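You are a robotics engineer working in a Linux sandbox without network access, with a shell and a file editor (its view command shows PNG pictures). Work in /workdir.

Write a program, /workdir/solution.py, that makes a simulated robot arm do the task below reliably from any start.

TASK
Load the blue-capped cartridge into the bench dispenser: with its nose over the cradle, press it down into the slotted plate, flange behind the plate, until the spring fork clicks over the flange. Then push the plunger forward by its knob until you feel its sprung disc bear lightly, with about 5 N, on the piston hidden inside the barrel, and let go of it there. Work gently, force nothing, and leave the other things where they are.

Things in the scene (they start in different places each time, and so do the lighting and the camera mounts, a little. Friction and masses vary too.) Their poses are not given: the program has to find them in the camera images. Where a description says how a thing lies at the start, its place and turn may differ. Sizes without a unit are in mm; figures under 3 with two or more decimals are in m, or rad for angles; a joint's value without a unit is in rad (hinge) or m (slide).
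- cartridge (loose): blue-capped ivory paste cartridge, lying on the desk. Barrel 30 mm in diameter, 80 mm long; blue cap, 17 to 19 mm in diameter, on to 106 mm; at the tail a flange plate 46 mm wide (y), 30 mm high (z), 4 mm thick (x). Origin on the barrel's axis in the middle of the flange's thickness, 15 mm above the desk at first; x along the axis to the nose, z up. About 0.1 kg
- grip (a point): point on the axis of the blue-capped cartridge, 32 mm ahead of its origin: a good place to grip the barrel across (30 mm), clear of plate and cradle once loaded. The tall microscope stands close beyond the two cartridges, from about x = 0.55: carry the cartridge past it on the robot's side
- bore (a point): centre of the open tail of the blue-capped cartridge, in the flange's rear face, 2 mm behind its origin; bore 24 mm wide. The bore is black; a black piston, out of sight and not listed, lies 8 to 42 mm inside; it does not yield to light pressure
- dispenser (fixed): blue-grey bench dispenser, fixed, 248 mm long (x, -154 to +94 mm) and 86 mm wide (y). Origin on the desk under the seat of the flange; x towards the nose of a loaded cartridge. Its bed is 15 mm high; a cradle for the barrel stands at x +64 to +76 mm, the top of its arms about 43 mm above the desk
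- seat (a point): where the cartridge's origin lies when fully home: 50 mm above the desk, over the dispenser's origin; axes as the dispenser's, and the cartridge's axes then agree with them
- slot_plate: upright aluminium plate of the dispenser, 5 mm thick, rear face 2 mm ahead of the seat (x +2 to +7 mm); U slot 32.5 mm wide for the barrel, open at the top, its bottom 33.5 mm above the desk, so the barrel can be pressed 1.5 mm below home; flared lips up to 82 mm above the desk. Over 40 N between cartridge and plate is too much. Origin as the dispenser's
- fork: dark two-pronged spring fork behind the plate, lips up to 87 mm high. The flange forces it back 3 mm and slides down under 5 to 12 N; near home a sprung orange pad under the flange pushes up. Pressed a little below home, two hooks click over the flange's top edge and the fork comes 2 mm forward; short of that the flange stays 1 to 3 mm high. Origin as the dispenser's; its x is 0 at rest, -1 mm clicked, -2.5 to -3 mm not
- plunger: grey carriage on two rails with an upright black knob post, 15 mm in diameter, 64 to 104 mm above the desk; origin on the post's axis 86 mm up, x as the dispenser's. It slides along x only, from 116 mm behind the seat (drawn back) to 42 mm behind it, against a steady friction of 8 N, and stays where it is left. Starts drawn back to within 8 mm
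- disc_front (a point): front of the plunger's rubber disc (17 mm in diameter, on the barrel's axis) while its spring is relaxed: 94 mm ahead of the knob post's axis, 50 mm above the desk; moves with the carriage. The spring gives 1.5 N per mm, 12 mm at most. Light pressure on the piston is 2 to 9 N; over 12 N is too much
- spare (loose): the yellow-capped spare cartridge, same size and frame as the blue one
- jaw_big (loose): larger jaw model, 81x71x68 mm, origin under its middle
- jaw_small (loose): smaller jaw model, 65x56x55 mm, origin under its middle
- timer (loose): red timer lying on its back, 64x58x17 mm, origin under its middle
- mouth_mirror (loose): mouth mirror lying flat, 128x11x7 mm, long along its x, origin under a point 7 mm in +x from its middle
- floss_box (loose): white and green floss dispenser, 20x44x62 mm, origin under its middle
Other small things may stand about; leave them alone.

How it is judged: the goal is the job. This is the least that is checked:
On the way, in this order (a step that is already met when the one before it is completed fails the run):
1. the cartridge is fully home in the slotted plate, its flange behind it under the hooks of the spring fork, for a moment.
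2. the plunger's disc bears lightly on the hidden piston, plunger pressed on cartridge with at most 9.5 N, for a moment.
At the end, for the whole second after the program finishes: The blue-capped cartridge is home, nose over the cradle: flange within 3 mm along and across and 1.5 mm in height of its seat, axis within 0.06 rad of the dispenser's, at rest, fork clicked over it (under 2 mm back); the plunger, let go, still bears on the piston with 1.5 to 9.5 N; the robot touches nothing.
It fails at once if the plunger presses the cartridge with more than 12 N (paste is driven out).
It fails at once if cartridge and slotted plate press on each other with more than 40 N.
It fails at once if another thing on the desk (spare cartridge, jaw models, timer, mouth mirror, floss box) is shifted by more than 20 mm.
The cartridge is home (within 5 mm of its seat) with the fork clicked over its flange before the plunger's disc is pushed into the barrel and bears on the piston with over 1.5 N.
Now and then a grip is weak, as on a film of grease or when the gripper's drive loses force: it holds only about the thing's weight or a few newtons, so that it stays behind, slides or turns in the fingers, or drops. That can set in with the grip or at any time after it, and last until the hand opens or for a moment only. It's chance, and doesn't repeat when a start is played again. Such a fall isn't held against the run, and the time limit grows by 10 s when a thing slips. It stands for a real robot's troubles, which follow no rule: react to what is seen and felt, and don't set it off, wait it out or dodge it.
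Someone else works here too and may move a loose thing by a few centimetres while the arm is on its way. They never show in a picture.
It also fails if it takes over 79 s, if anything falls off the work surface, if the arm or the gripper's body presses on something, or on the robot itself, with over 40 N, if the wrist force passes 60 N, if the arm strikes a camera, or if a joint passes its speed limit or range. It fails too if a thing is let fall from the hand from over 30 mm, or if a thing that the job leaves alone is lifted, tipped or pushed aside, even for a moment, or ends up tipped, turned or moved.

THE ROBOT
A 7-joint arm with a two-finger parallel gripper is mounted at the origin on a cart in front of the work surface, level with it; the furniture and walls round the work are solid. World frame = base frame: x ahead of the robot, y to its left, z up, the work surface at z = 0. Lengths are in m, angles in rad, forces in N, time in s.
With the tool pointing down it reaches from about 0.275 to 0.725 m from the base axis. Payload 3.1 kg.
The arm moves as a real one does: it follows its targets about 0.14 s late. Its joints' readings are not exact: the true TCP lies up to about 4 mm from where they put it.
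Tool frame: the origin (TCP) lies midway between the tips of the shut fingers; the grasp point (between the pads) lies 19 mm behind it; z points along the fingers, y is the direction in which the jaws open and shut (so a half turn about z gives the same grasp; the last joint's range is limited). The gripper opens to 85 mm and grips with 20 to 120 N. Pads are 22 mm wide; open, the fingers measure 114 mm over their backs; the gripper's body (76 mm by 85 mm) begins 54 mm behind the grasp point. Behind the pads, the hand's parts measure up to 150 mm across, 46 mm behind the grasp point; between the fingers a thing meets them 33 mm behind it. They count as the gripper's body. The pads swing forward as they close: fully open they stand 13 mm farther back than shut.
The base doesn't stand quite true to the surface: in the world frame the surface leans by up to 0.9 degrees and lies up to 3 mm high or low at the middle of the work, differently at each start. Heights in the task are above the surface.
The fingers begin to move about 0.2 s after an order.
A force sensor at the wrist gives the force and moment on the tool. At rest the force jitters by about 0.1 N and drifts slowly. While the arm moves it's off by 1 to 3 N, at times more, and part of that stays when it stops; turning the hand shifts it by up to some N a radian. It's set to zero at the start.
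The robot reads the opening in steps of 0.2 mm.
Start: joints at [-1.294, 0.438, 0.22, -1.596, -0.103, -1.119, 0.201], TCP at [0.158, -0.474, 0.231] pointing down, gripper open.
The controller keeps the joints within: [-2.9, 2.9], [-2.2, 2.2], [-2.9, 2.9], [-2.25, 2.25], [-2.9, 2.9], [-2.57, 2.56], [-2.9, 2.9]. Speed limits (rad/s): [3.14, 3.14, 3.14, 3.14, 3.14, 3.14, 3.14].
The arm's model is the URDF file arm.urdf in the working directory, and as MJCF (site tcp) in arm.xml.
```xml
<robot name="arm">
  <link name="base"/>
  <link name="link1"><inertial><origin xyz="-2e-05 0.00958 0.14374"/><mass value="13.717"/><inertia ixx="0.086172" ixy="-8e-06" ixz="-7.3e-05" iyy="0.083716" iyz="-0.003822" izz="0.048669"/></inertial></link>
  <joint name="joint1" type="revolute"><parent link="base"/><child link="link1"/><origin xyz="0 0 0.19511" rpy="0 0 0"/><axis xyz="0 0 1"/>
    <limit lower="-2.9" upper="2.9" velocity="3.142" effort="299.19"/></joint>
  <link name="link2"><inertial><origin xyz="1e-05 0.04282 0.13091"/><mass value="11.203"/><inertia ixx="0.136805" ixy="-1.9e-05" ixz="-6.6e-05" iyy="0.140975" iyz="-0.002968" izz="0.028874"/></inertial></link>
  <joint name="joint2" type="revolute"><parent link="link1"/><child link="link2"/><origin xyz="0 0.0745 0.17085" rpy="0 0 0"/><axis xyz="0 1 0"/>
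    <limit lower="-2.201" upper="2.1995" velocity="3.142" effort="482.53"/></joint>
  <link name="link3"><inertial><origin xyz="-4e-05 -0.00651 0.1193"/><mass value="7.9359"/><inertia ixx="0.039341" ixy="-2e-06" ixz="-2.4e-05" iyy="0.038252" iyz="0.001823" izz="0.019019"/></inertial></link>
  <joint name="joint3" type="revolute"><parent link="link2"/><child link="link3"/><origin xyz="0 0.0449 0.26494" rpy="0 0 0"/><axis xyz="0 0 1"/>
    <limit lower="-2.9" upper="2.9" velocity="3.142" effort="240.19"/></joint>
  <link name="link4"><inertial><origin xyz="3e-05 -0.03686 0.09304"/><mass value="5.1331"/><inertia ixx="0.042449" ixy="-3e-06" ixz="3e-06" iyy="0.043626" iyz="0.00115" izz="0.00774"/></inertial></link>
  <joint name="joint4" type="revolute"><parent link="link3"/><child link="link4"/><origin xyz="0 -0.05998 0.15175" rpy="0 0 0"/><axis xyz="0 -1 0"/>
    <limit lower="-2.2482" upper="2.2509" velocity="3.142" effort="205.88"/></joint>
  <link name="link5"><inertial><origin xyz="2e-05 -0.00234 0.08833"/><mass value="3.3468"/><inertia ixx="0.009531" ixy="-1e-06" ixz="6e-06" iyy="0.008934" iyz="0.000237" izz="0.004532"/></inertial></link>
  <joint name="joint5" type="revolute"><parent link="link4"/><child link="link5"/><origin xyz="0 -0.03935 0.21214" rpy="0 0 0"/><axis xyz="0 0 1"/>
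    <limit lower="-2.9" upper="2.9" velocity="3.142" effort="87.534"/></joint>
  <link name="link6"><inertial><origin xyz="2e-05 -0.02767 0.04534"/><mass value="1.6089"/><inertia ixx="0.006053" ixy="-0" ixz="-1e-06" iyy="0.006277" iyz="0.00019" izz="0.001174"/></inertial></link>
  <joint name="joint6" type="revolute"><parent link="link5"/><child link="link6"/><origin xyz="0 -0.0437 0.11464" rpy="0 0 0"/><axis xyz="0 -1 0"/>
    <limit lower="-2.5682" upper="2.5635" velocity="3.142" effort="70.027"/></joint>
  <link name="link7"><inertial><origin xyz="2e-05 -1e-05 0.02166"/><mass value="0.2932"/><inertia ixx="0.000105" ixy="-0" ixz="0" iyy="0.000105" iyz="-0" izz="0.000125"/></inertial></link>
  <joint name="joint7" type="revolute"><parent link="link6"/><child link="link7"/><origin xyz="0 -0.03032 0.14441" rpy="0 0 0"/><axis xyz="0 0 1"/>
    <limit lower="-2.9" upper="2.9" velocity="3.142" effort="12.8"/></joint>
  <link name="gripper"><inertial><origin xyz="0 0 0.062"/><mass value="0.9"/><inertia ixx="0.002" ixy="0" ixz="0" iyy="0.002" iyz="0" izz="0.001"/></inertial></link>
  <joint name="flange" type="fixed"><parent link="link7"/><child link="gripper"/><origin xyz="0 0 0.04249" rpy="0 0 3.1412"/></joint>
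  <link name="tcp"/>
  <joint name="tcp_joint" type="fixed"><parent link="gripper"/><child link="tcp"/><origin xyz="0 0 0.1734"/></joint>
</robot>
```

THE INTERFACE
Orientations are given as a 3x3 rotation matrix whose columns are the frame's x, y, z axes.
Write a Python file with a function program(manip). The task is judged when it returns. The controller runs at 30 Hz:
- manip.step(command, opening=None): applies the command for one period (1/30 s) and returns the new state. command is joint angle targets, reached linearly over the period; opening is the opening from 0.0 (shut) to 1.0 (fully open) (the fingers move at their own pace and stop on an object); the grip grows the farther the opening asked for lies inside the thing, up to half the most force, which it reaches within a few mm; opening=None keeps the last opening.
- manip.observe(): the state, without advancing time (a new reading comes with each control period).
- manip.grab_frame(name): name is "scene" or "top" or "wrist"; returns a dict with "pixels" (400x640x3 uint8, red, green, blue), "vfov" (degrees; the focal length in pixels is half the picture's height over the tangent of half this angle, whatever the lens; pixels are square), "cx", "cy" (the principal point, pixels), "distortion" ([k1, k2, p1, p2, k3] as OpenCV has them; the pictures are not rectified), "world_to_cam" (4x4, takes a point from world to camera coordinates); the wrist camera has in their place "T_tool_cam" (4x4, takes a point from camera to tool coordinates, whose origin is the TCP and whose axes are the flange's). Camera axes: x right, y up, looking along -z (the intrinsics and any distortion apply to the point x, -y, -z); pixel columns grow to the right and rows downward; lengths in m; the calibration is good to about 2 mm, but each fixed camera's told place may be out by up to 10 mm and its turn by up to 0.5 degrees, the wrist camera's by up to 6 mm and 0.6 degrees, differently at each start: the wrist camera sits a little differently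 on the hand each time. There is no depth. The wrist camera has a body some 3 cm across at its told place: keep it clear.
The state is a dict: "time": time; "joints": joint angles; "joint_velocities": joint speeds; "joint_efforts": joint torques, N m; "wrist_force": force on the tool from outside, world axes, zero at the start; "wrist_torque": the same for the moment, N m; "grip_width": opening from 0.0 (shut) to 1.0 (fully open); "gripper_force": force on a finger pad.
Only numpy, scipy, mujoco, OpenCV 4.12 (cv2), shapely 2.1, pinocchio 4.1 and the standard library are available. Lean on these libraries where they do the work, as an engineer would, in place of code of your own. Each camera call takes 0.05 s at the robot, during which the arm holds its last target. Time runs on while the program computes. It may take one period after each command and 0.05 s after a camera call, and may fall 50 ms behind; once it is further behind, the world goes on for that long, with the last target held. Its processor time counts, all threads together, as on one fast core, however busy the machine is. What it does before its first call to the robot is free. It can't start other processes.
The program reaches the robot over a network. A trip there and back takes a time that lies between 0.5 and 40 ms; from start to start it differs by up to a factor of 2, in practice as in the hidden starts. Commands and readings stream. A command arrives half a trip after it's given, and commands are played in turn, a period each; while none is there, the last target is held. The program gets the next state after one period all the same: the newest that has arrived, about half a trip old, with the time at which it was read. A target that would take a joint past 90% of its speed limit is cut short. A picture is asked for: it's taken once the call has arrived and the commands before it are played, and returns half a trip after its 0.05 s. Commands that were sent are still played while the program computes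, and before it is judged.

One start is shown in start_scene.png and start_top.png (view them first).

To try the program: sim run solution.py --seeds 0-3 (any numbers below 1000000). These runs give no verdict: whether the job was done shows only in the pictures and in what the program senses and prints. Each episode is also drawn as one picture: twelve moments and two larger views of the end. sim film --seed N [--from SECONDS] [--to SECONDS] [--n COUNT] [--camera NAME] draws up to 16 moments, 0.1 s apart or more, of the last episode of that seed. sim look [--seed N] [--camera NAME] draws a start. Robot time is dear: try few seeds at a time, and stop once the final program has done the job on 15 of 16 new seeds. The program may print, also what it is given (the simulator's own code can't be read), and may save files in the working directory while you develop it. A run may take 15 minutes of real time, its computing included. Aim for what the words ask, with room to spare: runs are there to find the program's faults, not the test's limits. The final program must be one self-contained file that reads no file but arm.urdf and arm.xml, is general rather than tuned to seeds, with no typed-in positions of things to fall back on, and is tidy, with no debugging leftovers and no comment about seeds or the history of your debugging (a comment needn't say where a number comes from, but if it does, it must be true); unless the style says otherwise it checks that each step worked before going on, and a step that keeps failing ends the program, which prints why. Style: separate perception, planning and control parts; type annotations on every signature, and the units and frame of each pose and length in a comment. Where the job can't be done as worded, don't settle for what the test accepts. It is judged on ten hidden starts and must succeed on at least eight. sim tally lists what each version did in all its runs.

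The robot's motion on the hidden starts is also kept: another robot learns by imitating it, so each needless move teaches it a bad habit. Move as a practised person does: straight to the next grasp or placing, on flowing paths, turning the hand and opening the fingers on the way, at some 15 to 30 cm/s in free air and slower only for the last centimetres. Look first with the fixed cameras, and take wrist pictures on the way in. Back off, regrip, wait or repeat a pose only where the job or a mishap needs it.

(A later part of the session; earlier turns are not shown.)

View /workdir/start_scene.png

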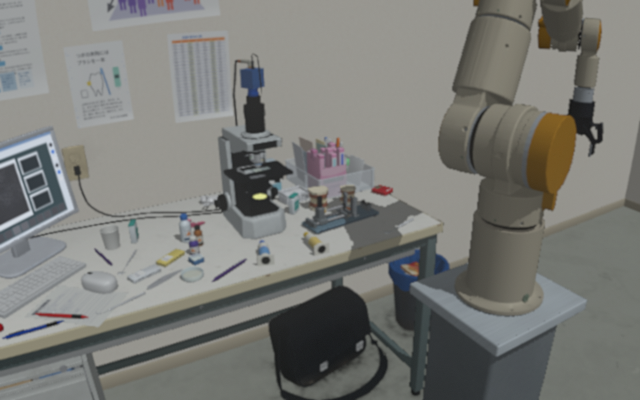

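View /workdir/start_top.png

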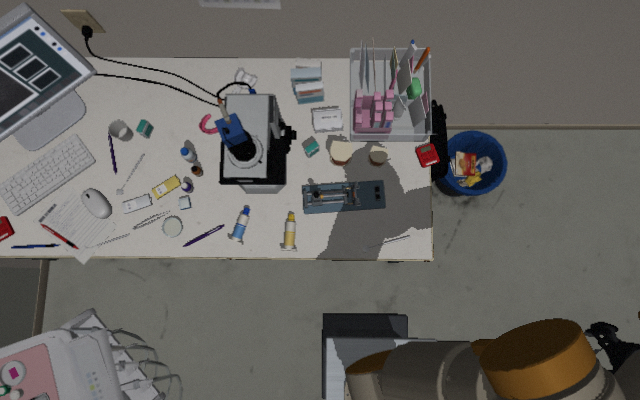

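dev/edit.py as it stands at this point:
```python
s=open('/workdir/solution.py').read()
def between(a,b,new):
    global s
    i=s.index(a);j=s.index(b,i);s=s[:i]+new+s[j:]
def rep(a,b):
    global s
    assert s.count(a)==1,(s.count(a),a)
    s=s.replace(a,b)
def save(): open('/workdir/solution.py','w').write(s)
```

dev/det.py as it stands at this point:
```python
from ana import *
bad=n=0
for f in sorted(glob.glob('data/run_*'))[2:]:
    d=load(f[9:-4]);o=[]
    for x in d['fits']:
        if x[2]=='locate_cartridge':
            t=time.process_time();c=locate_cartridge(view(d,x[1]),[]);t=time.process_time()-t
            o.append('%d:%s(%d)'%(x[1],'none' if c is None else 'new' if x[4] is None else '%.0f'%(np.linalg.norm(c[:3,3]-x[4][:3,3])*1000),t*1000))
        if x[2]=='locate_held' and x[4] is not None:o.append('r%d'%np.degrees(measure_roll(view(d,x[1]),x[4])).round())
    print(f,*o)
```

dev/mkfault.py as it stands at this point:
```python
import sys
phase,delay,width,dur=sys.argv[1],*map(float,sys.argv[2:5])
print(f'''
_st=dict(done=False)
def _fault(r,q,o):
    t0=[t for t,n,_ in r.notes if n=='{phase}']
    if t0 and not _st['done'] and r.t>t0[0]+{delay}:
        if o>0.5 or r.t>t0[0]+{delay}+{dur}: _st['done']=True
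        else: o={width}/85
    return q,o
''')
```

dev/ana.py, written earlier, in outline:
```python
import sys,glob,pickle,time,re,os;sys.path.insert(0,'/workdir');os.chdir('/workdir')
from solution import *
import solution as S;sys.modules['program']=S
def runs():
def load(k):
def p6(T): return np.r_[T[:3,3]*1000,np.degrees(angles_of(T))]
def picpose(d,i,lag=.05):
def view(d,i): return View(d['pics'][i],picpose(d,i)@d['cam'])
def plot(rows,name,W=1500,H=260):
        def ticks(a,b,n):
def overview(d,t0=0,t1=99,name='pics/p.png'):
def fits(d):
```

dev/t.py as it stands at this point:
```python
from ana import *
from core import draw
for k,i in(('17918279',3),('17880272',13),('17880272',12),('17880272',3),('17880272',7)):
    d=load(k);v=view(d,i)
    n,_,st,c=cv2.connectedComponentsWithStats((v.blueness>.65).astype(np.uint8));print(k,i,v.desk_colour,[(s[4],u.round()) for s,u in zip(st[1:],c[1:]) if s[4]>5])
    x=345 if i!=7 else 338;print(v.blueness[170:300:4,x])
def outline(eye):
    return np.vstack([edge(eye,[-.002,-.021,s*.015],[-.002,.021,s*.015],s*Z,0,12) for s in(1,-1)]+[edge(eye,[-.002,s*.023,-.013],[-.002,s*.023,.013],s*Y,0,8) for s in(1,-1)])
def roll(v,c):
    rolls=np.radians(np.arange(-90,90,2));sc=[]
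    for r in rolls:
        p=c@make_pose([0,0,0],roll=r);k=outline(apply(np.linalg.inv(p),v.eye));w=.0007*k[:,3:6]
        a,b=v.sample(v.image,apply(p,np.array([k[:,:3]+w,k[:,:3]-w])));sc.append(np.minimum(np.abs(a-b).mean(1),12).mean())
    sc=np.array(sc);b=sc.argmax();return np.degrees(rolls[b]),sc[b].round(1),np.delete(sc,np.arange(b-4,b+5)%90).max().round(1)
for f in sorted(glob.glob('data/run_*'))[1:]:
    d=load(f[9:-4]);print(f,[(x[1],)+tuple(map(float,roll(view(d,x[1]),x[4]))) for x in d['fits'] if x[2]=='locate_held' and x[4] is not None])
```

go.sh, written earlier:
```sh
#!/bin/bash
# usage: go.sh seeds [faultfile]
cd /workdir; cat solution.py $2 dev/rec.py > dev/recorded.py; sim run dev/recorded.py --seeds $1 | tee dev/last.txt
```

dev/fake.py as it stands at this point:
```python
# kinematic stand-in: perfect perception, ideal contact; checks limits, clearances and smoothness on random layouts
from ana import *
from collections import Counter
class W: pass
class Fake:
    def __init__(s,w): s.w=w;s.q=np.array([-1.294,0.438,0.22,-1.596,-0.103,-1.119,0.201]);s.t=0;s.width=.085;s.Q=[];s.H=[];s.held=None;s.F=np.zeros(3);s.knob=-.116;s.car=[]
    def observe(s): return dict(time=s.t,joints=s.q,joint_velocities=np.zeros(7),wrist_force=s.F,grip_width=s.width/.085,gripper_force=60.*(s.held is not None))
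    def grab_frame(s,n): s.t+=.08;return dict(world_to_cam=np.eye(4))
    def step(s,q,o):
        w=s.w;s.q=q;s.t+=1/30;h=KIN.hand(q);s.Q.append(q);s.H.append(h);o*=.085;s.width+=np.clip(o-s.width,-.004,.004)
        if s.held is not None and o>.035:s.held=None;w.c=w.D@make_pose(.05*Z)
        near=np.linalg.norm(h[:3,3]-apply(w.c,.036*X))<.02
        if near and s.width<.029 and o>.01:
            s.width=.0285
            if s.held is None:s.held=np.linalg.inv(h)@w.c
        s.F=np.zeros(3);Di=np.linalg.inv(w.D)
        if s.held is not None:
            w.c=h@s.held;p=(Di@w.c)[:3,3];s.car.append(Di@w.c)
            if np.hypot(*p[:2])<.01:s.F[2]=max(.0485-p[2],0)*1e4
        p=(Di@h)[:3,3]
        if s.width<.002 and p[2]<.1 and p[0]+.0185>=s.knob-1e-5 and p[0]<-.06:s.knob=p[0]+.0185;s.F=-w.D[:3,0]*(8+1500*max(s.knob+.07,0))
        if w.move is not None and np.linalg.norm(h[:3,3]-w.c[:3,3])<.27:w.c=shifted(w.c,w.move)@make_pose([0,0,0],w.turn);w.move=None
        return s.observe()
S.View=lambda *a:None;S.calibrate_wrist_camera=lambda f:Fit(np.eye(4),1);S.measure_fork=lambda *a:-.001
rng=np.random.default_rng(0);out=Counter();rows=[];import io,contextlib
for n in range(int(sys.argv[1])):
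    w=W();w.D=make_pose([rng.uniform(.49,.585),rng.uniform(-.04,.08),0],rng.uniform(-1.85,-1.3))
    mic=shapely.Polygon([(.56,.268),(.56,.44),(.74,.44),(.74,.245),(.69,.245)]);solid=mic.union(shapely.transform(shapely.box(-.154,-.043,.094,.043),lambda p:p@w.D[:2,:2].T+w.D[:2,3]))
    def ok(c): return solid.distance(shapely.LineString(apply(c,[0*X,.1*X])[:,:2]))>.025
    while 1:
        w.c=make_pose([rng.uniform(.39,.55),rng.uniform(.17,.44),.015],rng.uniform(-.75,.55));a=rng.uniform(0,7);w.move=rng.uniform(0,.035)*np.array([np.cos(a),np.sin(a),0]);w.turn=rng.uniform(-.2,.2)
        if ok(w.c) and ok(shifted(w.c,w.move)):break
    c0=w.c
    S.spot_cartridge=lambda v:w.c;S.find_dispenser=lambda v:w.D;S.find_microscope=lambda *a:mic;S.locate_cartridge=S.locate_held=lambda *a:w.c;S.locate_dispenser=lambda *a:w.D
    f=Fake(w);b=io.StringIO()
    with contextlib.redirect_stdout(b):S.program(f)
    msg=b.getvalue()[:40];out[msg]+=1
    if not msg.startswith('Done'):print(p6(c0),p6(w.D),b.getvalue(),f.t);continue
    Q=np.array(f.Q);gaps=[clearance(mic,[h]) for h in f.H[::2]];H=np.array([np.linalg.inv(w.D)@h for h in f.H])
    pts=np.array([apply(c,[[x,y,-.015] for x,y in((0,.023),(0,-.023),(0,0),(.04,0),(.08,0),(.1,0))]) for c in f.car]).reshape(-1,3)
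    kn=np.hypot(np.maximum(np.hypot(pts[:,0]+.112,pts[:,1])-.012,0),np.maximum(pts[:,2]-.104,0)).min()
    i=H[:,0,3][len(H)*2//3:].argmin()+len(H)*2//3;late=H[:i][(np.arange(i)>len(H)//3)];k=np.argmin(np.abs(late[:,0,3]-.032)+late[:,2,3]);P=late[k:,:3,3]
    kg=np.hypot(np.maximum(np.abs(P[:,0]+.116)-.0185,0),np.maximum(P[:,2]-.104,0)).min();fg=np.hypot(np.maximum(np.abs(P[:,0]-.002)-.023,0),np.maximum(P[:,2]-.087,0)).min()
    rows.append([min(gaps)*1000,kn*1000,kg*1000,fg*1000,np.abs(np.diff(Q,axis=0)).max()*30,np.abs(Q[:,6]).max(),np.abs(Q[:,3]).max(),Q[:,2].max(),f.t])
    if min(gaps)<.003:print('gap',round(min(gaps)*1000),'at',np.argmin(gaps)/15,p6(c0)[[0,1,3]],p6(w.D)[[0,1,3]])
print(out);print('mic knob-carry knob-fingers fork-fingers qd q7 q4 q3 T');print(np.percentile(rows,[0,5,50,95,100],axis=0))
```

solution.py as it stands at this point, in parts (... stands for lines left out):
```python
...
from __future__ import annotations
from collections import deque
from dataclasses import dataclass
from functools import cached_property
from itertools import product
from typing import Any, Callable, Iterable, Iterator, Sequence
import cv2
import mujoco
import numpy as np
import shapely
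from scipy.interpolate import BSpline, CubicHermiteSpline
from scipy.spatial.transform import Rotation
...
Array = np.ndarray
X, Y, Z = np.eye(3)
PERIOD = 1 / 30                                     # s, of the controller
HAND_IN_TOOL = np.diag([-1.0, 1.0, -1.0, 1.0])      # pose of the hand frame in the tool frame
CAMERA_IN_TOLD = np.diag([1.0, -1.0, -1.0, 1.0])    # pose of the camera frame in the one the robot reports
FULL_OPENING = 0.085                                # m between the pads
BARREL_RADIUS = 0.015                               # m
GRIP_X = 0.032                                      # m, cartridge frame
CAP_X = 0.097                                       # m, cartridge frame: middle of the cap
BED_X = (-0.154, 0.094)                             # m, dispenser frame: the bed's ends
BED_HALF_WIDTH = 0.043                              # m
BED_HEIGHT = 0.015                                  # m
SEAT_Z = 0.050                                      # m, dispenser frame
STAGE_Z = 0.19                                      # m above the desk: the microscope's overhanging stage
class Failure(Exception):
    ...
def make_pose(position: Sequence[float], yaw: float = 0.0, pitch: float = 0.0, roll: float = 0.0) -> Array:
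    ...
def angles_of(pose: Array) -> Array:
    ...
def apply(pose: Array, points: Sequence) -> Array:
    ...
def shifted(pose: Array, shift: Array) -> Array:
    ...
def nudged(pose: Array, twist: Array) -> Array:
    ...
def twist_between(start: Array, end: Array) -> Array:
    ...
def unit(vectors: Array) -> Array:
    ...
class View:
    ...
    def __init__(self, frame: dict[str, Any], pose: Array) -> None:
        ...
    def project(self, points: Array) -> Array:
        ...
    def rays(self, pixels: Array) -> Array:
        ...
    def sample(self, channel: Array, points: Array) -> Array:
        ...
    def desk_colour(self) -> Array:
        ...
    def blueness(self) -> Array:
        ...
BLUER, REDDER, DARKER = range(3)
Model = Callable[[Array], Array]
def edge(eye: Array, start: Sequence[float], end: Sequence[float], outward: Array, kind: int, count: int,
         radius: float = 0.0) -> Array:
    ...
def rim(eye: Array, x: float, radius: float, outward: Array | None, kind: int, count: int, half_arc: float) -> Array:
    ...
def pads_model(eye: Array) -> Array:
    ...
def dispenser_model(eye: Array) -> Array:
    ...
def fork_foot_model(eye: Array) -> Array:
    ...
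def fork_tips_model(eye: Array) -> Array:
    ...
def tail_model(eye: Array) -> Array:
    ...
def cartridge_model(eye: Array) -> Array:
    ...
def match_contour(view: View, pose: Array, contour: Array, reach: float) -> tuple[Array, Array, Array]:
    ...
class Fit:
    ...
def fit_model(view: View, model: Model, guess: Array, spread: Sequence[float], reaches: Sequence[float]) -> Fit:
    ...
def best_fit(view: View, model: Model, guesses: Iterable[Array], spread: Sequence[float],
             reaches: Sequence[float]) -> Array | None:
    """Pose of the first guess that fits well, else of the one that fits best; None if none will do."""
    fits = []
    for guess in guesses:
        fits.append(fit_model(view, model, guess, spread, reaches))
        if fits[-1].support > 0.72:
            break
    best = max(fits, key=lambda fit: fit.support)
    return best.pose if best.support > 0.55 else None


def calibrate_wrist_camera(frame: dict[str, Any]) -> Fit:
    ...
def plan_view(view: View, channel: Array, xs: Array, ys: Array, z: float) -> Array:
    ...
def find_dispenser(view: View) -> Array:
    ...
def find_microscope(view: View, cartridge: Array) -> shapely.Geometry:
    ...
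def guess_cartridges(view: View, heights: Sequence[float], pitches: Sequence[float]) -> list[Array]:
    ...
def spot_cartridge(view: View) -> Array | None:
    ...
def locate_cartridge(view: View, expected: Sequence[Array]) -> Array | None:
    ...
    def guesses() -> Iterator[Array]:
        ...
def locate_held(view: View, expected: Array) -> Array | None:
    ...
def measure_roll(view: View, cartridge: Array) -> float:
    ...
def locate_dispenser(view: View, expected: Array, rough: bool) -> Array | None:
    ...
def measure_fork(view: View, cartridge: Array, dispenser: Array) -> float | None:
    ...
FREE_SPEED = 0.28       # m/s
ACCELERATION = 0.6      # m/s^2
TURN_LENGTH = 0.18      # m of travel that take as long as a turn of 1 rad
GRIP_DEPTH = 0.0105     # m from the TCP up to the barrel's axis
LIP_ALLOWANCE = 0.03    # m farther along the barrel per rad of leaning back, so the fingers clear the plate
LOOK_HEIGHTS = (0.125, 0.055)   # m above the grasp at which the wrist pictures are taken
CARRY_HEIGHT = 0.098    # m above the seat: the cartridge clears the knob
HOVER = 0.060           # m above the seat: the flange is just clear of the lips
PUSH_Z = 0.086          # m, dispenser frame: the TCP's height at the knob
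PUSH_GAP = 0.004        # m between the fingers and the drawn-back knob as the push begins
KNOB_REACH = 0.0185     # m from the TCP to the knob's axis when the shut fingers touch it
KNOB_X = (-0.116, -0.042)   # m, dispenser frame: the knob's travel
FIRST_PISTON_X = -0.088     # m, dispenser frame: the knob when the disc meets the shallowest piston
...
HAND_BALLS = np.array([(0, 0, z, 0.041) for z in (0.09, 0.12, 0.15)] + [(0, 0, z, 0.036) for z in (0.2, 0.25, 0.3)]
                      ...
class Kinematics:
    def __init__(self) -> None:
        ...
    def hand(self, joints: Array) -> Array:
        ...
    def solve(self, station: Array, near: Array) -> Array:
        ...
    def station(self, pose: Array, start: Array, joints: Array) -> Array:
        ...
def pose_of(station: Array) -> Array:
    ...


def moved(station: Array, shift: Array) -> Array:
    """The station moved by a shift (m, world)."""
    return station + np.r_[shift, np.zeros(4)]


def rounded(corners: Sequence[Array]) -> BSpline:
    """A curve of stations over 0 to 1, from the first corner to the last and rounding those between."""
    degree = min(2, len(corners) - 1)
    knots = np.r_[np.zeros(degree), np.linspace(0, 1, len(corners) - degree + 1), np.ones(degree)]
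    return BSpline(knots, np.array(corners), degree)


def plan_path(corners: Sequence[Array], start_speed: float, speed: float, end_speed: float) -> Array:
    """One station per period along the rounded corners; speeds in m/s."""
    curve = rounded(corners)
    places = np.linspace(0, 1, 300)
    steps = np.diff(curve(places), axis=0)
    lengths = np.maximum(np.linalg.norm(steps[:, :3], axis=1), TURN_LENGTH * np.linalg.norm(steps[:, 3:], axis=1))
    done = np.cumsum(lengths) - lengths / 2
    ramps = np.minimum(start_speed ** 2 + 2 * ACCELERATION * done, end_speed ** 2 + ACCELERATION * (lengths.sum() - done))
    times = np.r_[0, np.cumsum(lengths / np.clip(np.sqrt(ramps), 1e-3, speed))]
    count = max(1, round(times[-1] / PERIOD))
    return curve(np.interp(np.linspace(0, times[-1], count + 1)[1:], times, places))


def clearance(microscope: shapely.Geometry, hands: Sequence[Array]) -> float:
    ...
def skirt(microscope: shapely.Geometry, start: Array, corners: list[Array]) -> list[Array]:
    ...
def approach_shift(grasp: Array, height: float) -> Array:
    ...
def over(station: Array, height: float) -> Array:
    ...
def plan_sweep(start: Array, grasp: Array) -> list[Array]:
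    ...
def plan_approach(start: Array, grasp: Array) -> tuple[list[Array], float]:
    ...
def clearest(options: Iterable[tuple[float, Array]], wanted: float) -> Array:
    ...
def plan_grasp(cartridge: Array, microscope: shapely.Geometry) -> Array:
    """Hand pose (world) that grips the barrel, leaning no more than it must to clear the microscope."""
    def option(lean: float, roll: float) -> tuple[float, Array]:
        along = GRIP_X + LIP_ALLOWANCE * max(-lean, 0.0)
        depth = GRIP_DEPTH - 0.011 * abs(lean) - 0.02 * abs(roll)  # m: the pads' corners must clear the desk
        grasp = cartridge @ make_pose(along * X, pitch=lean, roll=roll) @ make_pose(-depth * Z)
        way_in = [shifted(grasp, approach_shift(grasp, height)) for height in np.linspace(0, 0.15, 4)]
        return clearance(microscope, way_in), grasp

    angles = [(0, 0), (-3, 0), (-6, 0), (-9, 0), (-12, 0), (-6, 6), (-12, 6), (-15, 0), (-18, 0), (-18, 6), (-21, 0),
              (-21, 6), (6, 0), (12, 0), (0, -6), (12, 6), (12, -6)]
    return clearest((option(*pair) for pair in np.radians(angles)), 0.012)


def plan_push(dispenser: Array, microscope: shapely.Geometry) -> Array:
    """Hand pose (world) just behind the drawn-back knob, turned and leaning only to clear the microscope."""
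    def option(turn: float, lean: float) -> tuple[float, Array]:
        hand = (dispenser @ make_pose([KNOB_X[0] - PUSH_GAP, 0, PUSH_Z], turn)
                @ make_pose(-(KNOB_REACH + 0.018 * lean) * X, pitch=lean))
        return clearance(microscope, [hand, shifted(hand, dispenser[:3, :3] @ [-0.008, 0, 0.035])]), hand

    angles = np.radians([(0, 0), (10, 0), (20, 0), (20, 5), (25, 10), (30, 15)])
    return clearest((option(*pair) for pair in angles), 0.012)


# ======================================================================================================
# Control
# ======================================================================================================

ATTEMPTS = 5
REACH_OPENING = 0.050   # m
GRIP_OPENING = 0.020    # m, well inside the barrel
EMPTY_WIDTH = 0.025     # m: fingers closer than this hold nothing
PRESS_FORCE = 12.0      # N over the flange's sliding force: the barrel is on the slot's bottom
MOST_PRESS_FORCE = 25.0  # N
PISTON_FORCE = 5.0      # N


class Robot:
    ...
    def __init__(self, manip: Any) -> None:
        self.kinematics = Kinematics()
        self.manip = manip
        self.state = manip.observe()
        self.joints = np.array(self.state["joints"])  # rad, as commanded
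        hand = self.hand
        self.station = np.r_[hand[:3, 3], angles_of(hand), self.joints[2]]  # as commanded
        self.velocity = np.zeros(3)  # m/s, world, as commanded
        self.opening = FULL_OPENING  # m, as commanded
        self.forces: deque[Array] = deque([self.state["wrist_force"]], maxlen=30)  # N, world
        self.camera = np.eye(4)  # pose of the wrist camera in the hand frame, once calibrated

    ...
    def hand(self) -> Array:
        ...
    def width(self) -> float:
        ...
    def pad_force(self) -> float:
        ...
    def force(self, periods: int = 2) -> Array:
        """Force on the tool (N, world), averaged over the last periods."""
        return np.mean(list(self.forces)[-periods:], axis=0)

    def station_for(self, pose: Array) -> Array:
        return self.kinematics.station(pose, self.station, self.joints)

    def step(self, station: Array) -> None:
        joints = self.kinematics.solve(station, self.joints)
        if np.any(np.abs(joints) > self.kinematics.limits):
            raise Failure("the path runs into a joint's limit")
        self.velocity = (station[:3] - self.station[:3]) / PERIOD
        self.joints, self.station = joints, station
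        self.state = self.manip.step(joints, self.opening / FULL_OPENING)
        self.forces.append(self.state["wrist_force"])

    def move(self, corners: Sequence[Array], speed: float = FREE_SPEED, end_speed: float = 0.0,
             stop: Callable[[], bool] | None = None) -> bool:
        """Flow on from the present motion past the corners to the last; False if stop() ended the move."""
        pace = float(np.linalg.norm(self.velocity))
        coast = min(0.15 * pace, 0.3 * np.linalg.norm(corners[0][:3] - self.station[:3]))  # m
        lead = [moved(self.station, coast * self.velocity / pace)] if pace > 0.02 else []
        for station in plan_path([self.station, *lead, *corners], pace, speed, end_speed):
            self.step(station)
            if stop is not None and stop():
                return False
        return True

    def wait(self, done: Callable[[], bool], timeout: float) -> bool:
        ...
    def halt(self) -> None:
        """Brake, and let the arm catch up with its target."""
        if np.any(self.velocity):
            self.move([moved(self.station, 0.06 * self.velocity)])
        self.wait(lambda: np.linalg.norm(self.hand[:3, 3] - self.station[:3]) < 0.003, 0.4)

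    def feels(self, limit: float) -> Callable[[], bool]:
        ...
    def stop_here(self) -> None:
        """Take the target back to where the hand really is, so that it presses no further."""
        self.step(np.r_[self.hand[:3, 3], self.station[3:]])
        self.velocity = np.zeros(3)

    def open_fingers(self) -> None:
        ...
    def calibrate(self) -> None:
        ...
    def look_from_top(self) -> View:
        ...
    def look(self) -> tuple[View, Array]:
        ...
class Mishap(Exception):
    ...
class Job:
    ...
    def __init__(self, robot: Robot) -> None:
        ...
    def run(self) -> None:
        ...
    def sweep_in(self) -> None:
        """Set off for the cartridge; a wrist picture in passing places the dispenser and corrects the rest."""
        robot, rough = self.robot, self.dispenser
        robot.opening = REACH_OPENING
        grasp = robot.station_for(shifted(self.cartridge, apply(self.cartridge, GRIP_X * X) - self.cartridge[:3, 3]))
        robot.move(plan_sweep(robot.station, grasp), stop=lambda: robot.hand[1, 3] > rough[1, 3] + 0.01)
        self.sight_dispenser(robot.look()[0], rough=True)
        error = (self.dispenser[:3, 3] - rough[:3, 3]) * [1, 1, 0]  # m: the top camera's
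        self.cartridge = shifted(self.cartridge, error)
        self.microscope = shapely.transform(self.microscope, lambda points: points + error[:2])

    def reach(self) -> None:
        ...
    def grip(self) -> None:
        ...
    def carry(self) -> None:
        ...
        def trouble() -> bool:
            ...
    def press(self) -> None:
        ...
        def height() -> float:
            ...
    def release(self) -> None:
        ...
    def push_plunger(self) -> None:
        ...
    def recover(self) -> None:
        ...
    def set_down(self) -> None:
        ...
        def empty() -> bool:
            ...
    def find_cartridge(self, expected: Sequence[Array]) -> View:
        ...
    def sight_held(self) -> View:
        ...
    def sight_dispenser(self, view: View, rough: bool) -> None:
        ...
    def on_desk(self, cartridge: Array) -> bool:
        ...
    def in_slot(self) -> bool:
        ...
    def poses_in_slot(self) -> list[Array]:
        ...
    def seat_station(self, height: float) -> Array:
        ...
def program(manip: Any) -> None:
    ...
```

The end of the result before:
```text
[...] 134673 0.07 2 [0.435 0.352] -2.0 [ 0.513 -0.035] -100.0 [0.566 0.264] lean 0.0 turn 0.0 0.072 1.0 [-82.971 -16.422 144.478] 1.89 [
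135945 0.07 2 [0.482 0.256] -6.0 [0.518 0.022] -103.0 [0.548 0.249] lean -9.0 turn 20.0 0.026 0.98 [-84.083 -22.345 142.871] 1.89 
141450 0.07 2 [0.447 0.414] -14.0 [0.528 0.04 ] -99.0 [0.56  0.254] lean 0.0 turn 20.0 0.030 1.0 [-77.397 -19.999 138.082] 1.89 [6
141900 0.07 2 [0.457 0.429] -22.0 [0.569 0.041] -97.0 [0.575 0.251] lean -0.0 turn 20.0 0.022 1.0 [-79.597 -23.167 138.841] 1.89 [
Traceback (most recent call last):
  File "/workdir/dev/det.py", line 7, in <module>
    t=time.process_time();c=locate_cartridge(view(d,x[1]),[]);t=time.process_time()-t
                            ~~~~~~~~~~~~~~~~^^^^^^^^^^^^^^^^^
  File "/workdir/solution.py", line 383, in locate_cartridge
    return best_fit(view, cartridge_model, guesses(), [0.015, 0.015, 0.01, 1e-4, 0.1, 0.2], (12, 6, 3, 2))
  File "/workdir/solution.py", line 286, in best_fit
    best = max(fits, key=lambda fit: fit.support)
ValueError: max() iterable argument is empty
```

```bash
cd /workdir/dev; python3 - <<'E'
from edit import *
rep('''    best = max(fits, key=lambda fit: fit.support)
    return best.pose if best.support > 0.55 else None''','''    usable = [fit for fit in fits if fit.support > 0.55]
    return max(usable, key=lambda fit: fit.support).pose if usable else None''')
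between("    angles = [(0, 0), (-3, 0)","    return clearest((option(*pair) for pair in np.radians(angles))",'''    angles = sorted(product(range(-21, 16, 3), (0, 6, -6, 11)), key=lambda pair: abs(pair[0] + 1) + 2 * abs(pair[1]))  # degrees
''')
rep("key=lambda pair: abs(pair[0] + 1) + 2 * abs(pair[1]))  # degrees","key=lambda pair: abs(pair[0]) + 2 * abs(pair[1]))")
rep("(25, 10), (30, 15)])","(25, 10), (30, 15), (40, 15), (45, 20)])")
rep("self.velocity = np.zeros(3)  # m/s, world, as commanded","self.velocity = np.zeros(7)  # of the station, per s, as commanded")
rep("self.velocity = (station[:3] - self.station[:3]) / PERIOD","self.velocity = (station - self.station) / PERIOD")
between("        pace = float(np.linalg.norm(self.velocity))","        for station in plan_path",'''        pace = float(effort(self.velocity))
        coast = min(0.15 * pace, 0.3 * effort(corners[0] - self.station))  # m
        lead = [self.station + coast * self.velocity / pace] if pace > 0.02 else []
''')
rep("self.move([moved(self.station, 0.06 * self.velocity)])","self.move([self.station + 0.08 * self.velocity])")
rep("        self.velocity = np.zeros(3)\n","        self.velocity = np.zeros(7)\n")
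rep('''    steps = np.diff(curve(places), axis=0)
    lengths = np.maximum(np.linalg.norm(steps[:, :3], axis=1), TURN_LENGTH * np.linalg.norm(steps[:, 3:], axis=1))
''','''    lengths = length_of(np.diff(curve(places), axis=0))
''')
rep('''def rounded(''','''def length_of(steps: Array) -> Array:
    """Length (m) of steps between stations: the travel, or what the turn counts for if that is more."""
    return np.maximum(np.linalg.norm(steps[..., :3], axis=-1), TURN_LENGTH * np.linalg.norm(steps[..., 3:], axis=-1))


def rounded(''')
import edit;edit.s=edit.s.replace("effort(","length_of(")
save()
t=open('fake.py').read()
t=t.replace("    if min(gaps)<.003","    dq=np.abs(np.diff(Q,axis=0))*30\n    if dq.max()>2:print('fast',dq.max(0),dq.max(1).argmax()/30,p6(c0)[[0,1,3]])\n    if min(gaps)<.003").replace("np.maximum(P[:,2]-.104,0)).min();fg","np.maximum(P[:,2]-.104,0))[P[:,2]>.094].min();fg")
open('fake.py','w').write(t)
E
python3 fake.py 150; python3 det.py | tail -3
```

```text
fast [0.8  0.58 0.   1.19 2.95 0.68 3.08] 3.6666666666666665 [527.71 236.73 -32.45]
gap 2 at 11.066666666666666 [397.6  281.94   7.89] [556.86  78.74 -88.42]
fast [0.76 0.59 0.   0.84 1.98 0.64 2.66] 3.433333333333333 [524.58 220.79 -18.95]
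Counter({'Done: the fork has clicked and the disc ': 150})
mic knob-carry knob-fingers fork-fingers qd q7 q4 q3 T
[[ 1.65 18.47 11.1   5.72  0.65  1.36  1.78  0.22 17.61]
 [ 9.69 24.81 11.94  7.12  0.66  1.65  1.81  0.22 17.67]
 [25.08 28.97 12.23  7.12  0.94  2.18  1.87  0.22 18.31]
 [67.72 53.39 13.36  7.12  1.32  2.74  1.95  0.47 18.99]
 [91.27 69.52 13.85 18.68  3.08  2.84  2.13  0.75 19.31]]
data/run_17808532.pkl 3:0(19) 4:0(19) r0 6:0(19) 7:0(18) 8:0(17) 9:0(18) r0 r0 12:none(99)
data/run_17880272.pkl 3:0(23) 4:0(109) r0 6:0(84) 7:0(75) 8:0(66) r-18 r-18 11:none(25) 12:none(10) 13:new(19)
data/run_17918279.pkl 3:new(25)
```

```bash
cd /workdir/dev; python3 - <<'E'
from edit import *
between("        self.velocity = (station - self.station) / PERIOD","    def move(",'''        periods = max(1, int(np.ceil(np.abs(joints - self.joints).max() / (MOST_JOINT_SPEED * PERIOD))))
        for target in np.linspace(self.joints, joints, periods + 1)[1:]:
            self.state = self.manip.step(target, self.opening / FULL_OPENING)
            self.forces.append(self.state["wrist_force"])
        self.velocity = (station - self.station) / (periods * PERIOD)
        self.joints, self.station = joints, station

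''')
rep('''    def step(self, station: Array) -> None:
''','''    def step(self, station: Array) -> None:
        """Command a station for one period, or over more if a joint would turn too fast."""
''')
rep("ATTEMPTS = 5\n","ATTEMPTS = 5\nMOST_JOINT_SPEED = 1.8  # rad/s\n")
rep("robot.station_for(shifted(self.cartridge, apply(self.cartridge, GRIP_X * X) - self.cartridge[:3, 3]))","robot.station_for(self.cartridge @ make_pose(GRIP_X * X))")
save()
E
cd ..; for a in "8 carry 1.5 33 0.25" "9 carry 1.7 33 0.25" "10 press -0 29.8 99"; do set -- $a; python3 dev/mkfault.py $2 $3 $4 $5 > dev/f.py; dev/go.sh $1 dev/f.py; python3 dev/summ.py; python3 dev/ana.py $1 5 | tail -1; echo; cp pics/m.png pics/m$1.png;cp pics/p.png pics/p$1.png; done
```

```text
seed 8: ran (8.67 s, 0.2 s of it while the program computed)
  peaks (forces smoothed over 0.04 s; joint_speed as a share of its limit): {'wrist_N': 5.98, 'joint_speed': 0.54}; upsets: ['cartridge was moved 16 mm at 3.4 s']
  printed:
    Stopped: the path runs into a joint's limit
    REC 18311575
seed 8 drawn, picture: /workdir/pics/film_27_8.png
1 run
seed 8 18311575 T 7.3 lean [-21] push [] fork []
   sup p1.00 c0.79 c0.31 c0.31 c0.44 c0.32 d0.90 d0.84 c0.99 c0.94 t0.97
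   cart z [np.float64(15.1), np.float64(17.5)] moved [24, 2] last [-257.43   11.81   17.47   72.57    0.08    0.3 ]
   held [array([-40.35,   1.02,  19.03,  20.59])]
0.13 sweep_in  | 2.85 /sweep_in  | 2.85 reach  | 5.77 /reach  | 5.77 grip  | 6.30 /grip  | 6.30 carry  | 
seed 9: stopped at 11.61 s: the force at the wrist passed 60 N (11.61 s, 0.39 s of it while the program computed)
  peaks (forces smoothed over 0.04 s; joint_speed as a share of its limit): {'wrist_N': 60.5, 'joint_speed': 0.38}; upsets: ['cartridge was moved 22 mm at 3.5 s']
  printed:
    Trying again: the grip gave way, or the cartridge struck something, on the way.
seed 9 drawn, picture: /workdir/pics/film_28_9.png
1 run

seed 10: ran (32.94 s, 0.42 s of it while the program computed)
  peaks (forces smoothed over 0.04 s; joint_speed as a share of its limit): {'wrist_N': 15.58, 'joint_speed': 0.45}
  printed:
    Trying again: the grip gave way on lifting.
    Trying again: the cartridge is not home.
    Done: the fork has clicked and the disc bears on the piston with about 4.7 N.
    REC 18418896
seed 10 drawn, picture: /workdir/pics/film_29_10.png
1 run
seed 10 18418896 T 31.6 lean [27] push [array([ 0., -0.])] fork [-1.06]
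   sup p1.00 c0.77 c0.35 d0.90 d0.96 c1.00 c1.00 c1.00 t0.98 t0.98 d0.78 c0.16 c0.17 c0.17 c0.16 c0.12 c0.14 c0.21 c0.17 c0.14 c0.18 c0.20 c0.11 c0.07 c0.11 c0.14 c0.15 c0.17 c0.17 c0.36 c0.20 c0.21 c0.81 c0.98 c1.00 c0.85 f0.89 f1.00
   disp1->2 [0.46 0.08 0.78 0.04 0.01 0.  ] tilt [ 0.07 -0.58]
   cart z [np.float64(15.0), np.float64(15.5), np.float64(16.1), np.float64(89.4), np.float64(88.0), np.float64(89.0), np.float64(51.2)] moved [4, 0, 7, 404, 0, 0, 7] last [ 0.86  0.33 51.18 -0.22 -0.55  0.  ]
   held [array([-32.08,   0.13,   9.37,  -0.33]), array([-32.12,   0.12,   9.57,  -0.21])]
   press 2.8s min [-0.6  -2.18 -0.69] max [ 3.44  0.78 11.44] tcp z 0.0336
   press 3.6s min [-0.61 -2.7  -1.03] max [ 8.51  3.79 14.62] tcp z 0.038
   push 8.8s friction 7.4 peak extra 5.0 knob -58.4 transit|F| 4.1 side [1.91 9.44]
0.13 sweep_in  | 2.59 /sweep_in  | 2.59 reach  | 5.33 /reach  | 5.33 grip  | 5.87 /grip  | 5.87 carry  | 6.13 recover  | 6.87 poses_in_slot  | 6.87 /poses_in_slot  | 6.93 /recover  | 6.93 reach  | 7.50 /reach  | 7.50 grip  | 8.03 /grip  | 8.03 carry  | 11.18 /carry  | 11.18 press  | 13.97 /press  | 13.97 release  | 14.61 poses_in_slot  | 14.61 /poses_in_slot  | 15.92 recover  | 15.92 /recover  | 15.92 reach  | 18.02 /reach  | 18.02 grip  | 18.55 /grip  | 18.55 press  | 22.12 /press  | 22.12 release  | 22.75 poses_in_slot  | 22.75 /poses_in_slot  | 22.82 /release  | 22.82 push_plunger  | 31.62 /push_plunger  | 
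Traceback (most recent call last):
  File "/workdir/dev/ana.py", line 47, in <module>
    k=sys.argv[1];d=load(runs().get(int(k),k));fits(d);overview(d,*map(float,sys.argv[2:4]));montage(d)
                    ~~~~^^^^^^^^^^^^^^^^^^^^^^
  File "/workdir/dev/ana.py", line 10, in load
    d=pickle.load(open(f'/workdir/data/run_{k}.pkl','rb'));L=d['log']
                  ~~~~^^^^^^^^^^^^^^^^^^^^^^^^^^^^^^^^^^^
FileNotFoundError: [Errno 2] No such file or directory: '/workdir/data/run_9.pkl'
```

```bash
cd /workdir; cat > dev/t.py <<'E'
from ana import *
d=load('18311575');Q=np.array([l[0] for l in d['log']]);print(np.c_[d['t'],Q,[p6(c) for c in d['C']]][75::6]);print(Q[-1])
print([p6(f[4]) for f in d['fits'] if f[2]=='plan_grasp'])
E
python3 dev/t.py; sim film --seed 9 --from 7 --to 11.6 --n 16 --camera wrist
```

View /workdir/pics/m10.png

```text
[[  2.95   0.09   0.48   0.22  -1.63  -0.13  -1.04  -1.76 505.36  65.79 202.37 -58.93  -0.84   0.26]
 [  3.15   0.22   0.47   0.22  -1.71  -0.2   -0.92  -1.88 503.31 121.36 191.18 -41.68  -4.55   1.77]
 [  3.35   0.34   0.45   0.22  -1.83  -0.29  -0.73  -1.97 499.8  175.16 175.4  -24.86  -9.69   3.85]
 [  3.55   0.39   0.48   0.22  -1.92  -0.39  -0.55  -2.04 506.33 214.89 152.43 -12.44 -13.66   5.46]
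 [  3.75   0.39   0.55   0.22  -1.92  -0.47  -0.46  -2.05 523.95 228.21 126.78  -8.28 -14.98   5.99]
 [  4.03   0.38   0.59   0.22  -1.97  -0.69  -0.37  -1.84 537.9  231.86 108.91  -8.16 -17.47   5.93]
 [  4.22   0.36   0.6    0.22  -2.04  -1.01  -0.3   -1.54 541.6  235.09 101.13  -8.18 -19.84   5.86]
 [  4.42   0.33   0.62   0.22  -2.11  -1.35  -0.26  -1.23 536.73 239.04  91.88  -8.12 -21.19   6.  ]
 [  4.62   0.3    0.64   0.22  -2.14  -1.6   -0.25  -1.02 532.21 239.73  77.11  -8.12 -21.4    6.  ]
 [  4.83   0.29   0.71   0.22  -2.06  -1.54  -0.25  -1.1  558.93 240.05  63.45  -8.12 -21.4    6.  ]
 [  5.1    0.29   0.74   0.22  -2.01  -1.47  -0.26  -1.18 576.53 240.14  55.69  -8.12 -21.38   6.  ]
 [  5.3    0.27   0.78   0.22  -1.98  -1.55  -0.25  -1.12 583.75 239.8   39.45  -8.07 -21.2    6.  ]
 [  5.5    0.25   0.83   0.22  -1.96  -1.64  -0.25  -1.06 590.18 240.23  22.69  -8.05 -21.13   6.  ]
 [  5.7    0.24   0.86   0.22  -1.94  -1.68  -0.25  -1.02 594.48 240.69  12.72  -8.04 -21.12   6.  ]
 [  5.9    0.24   0.86   0.22  -1.94  -1.69  -0.25  -1.02 594.88 240.74  11.82  -8.04 -21.12   6.  ]
 [  6.1    0.24   0.86   0.22  -1.94  -1.69  -0.25  -1.02 594.88 240.74  11.82  -8.04 -21.12   6.  ]
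 [  6.3    0.24   0.86   0.22  -1.94  -1.69  -0.25  -1.02 594.88 240.74  11.82  -8.04 -21.12   6.  ]
 [  6.5    0.25   0.83   0.22  -1.96  -1.64  -0.25  -1.05 589.83 240.19  22.7   -8.04 -21.12   6.  ]
 [  6.78   0.28   0.76   0.22  -2.    -1.51  -0.25  -1.15 578.06 238.93  47.75  -8.04 -21.12   6.  ]
 [  6.98   0.32   0.66   0.22  -2.06  -1.32  -0.26  -1.28 554.6  237.96  82.14  -8.04 -21.12   6.  ]
 [  7.18   0.36   0.53   0.22  -2.15  -1.17  -0.3   -1.31 520.54 219.75 118.27 -12.52 -21.15   6.01]]
[ 0.34  0.47  0.22 -2.22 -1.18 -0.35 -1.13]
[array([584.51, 233.25,   9.69,  -8.23, -15.  ,   6.  ]), array([596.52, 242.39,   9.65,  -8.12, -21.4 ,   6.  ]), array([594.88, 240.74,  11.82,  -8.04, -21.12,   6.  ])]
picture: /workdir/pics/part_0_9.png
```

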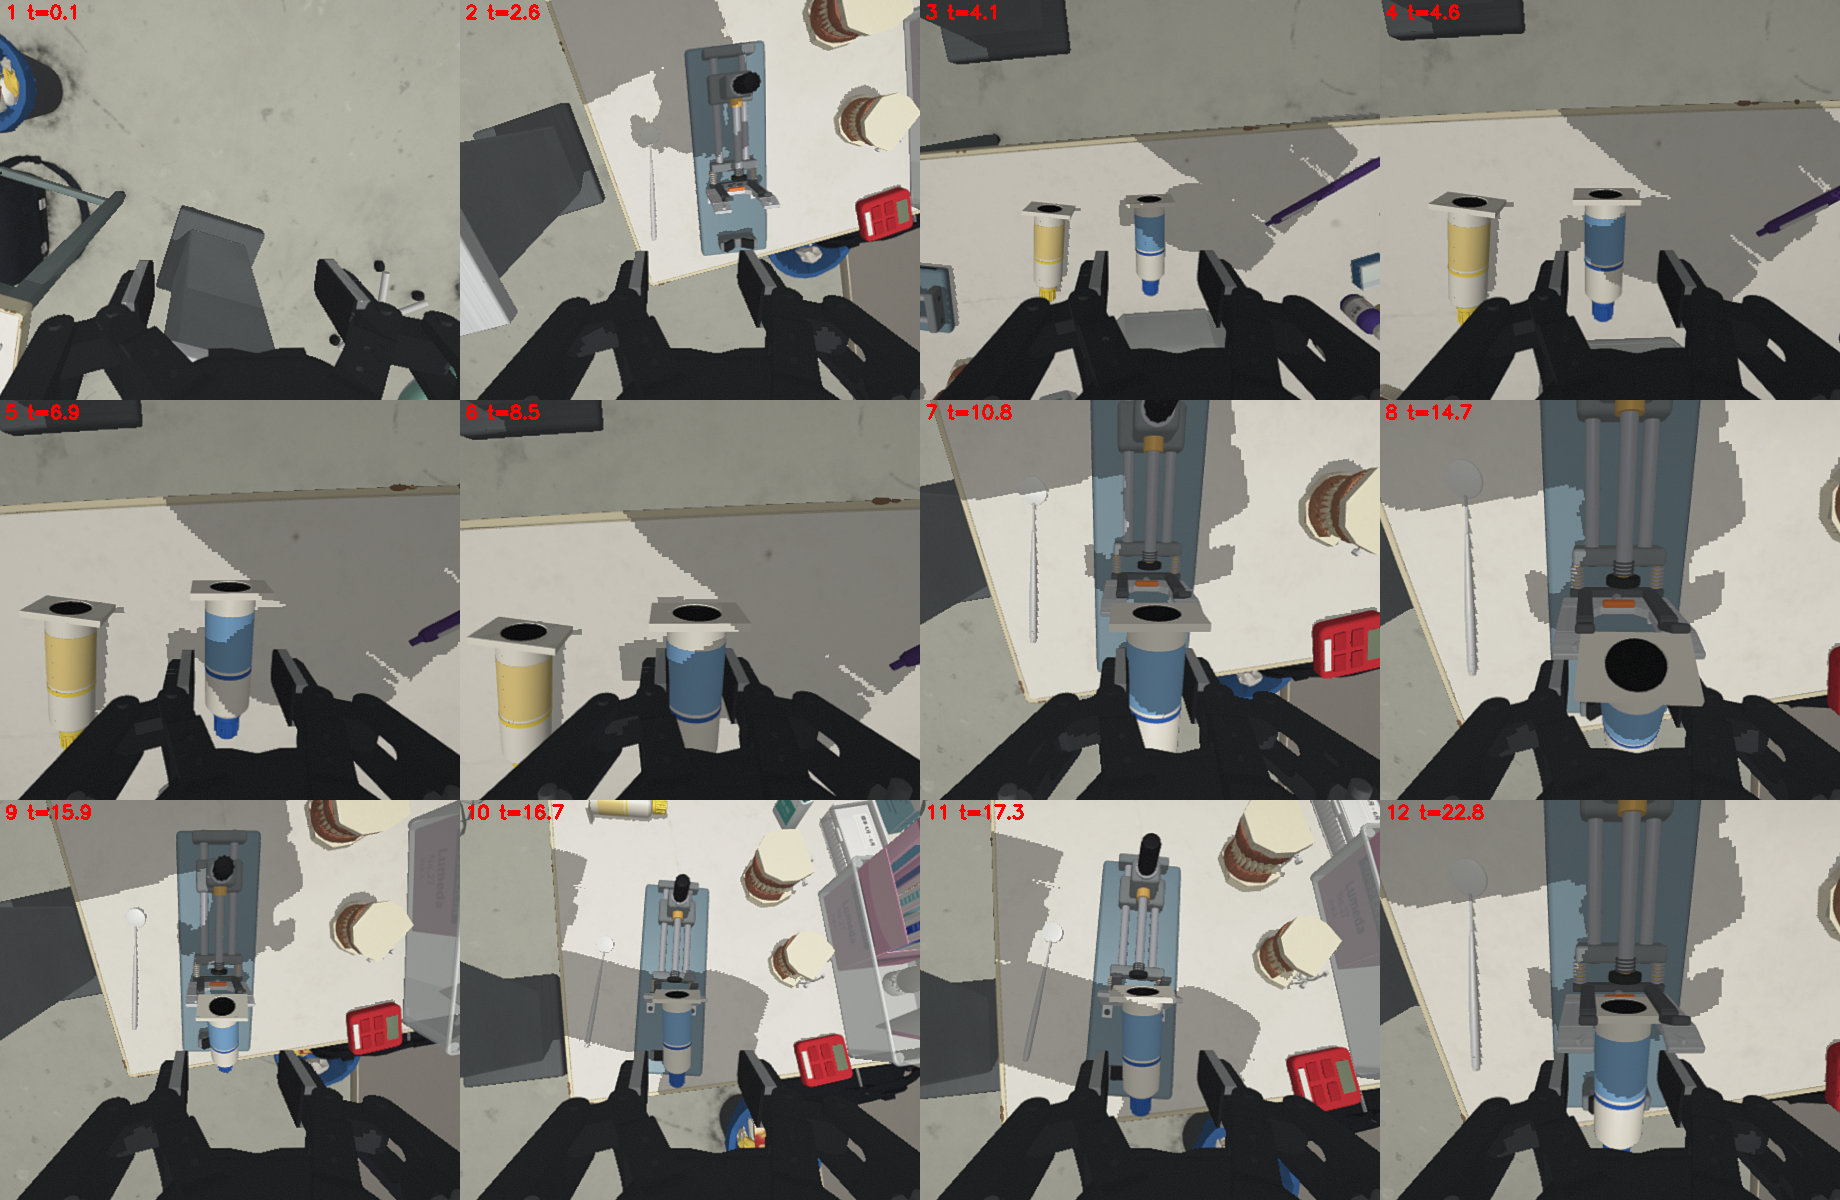

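View /workdir/pics/part_0_9.png

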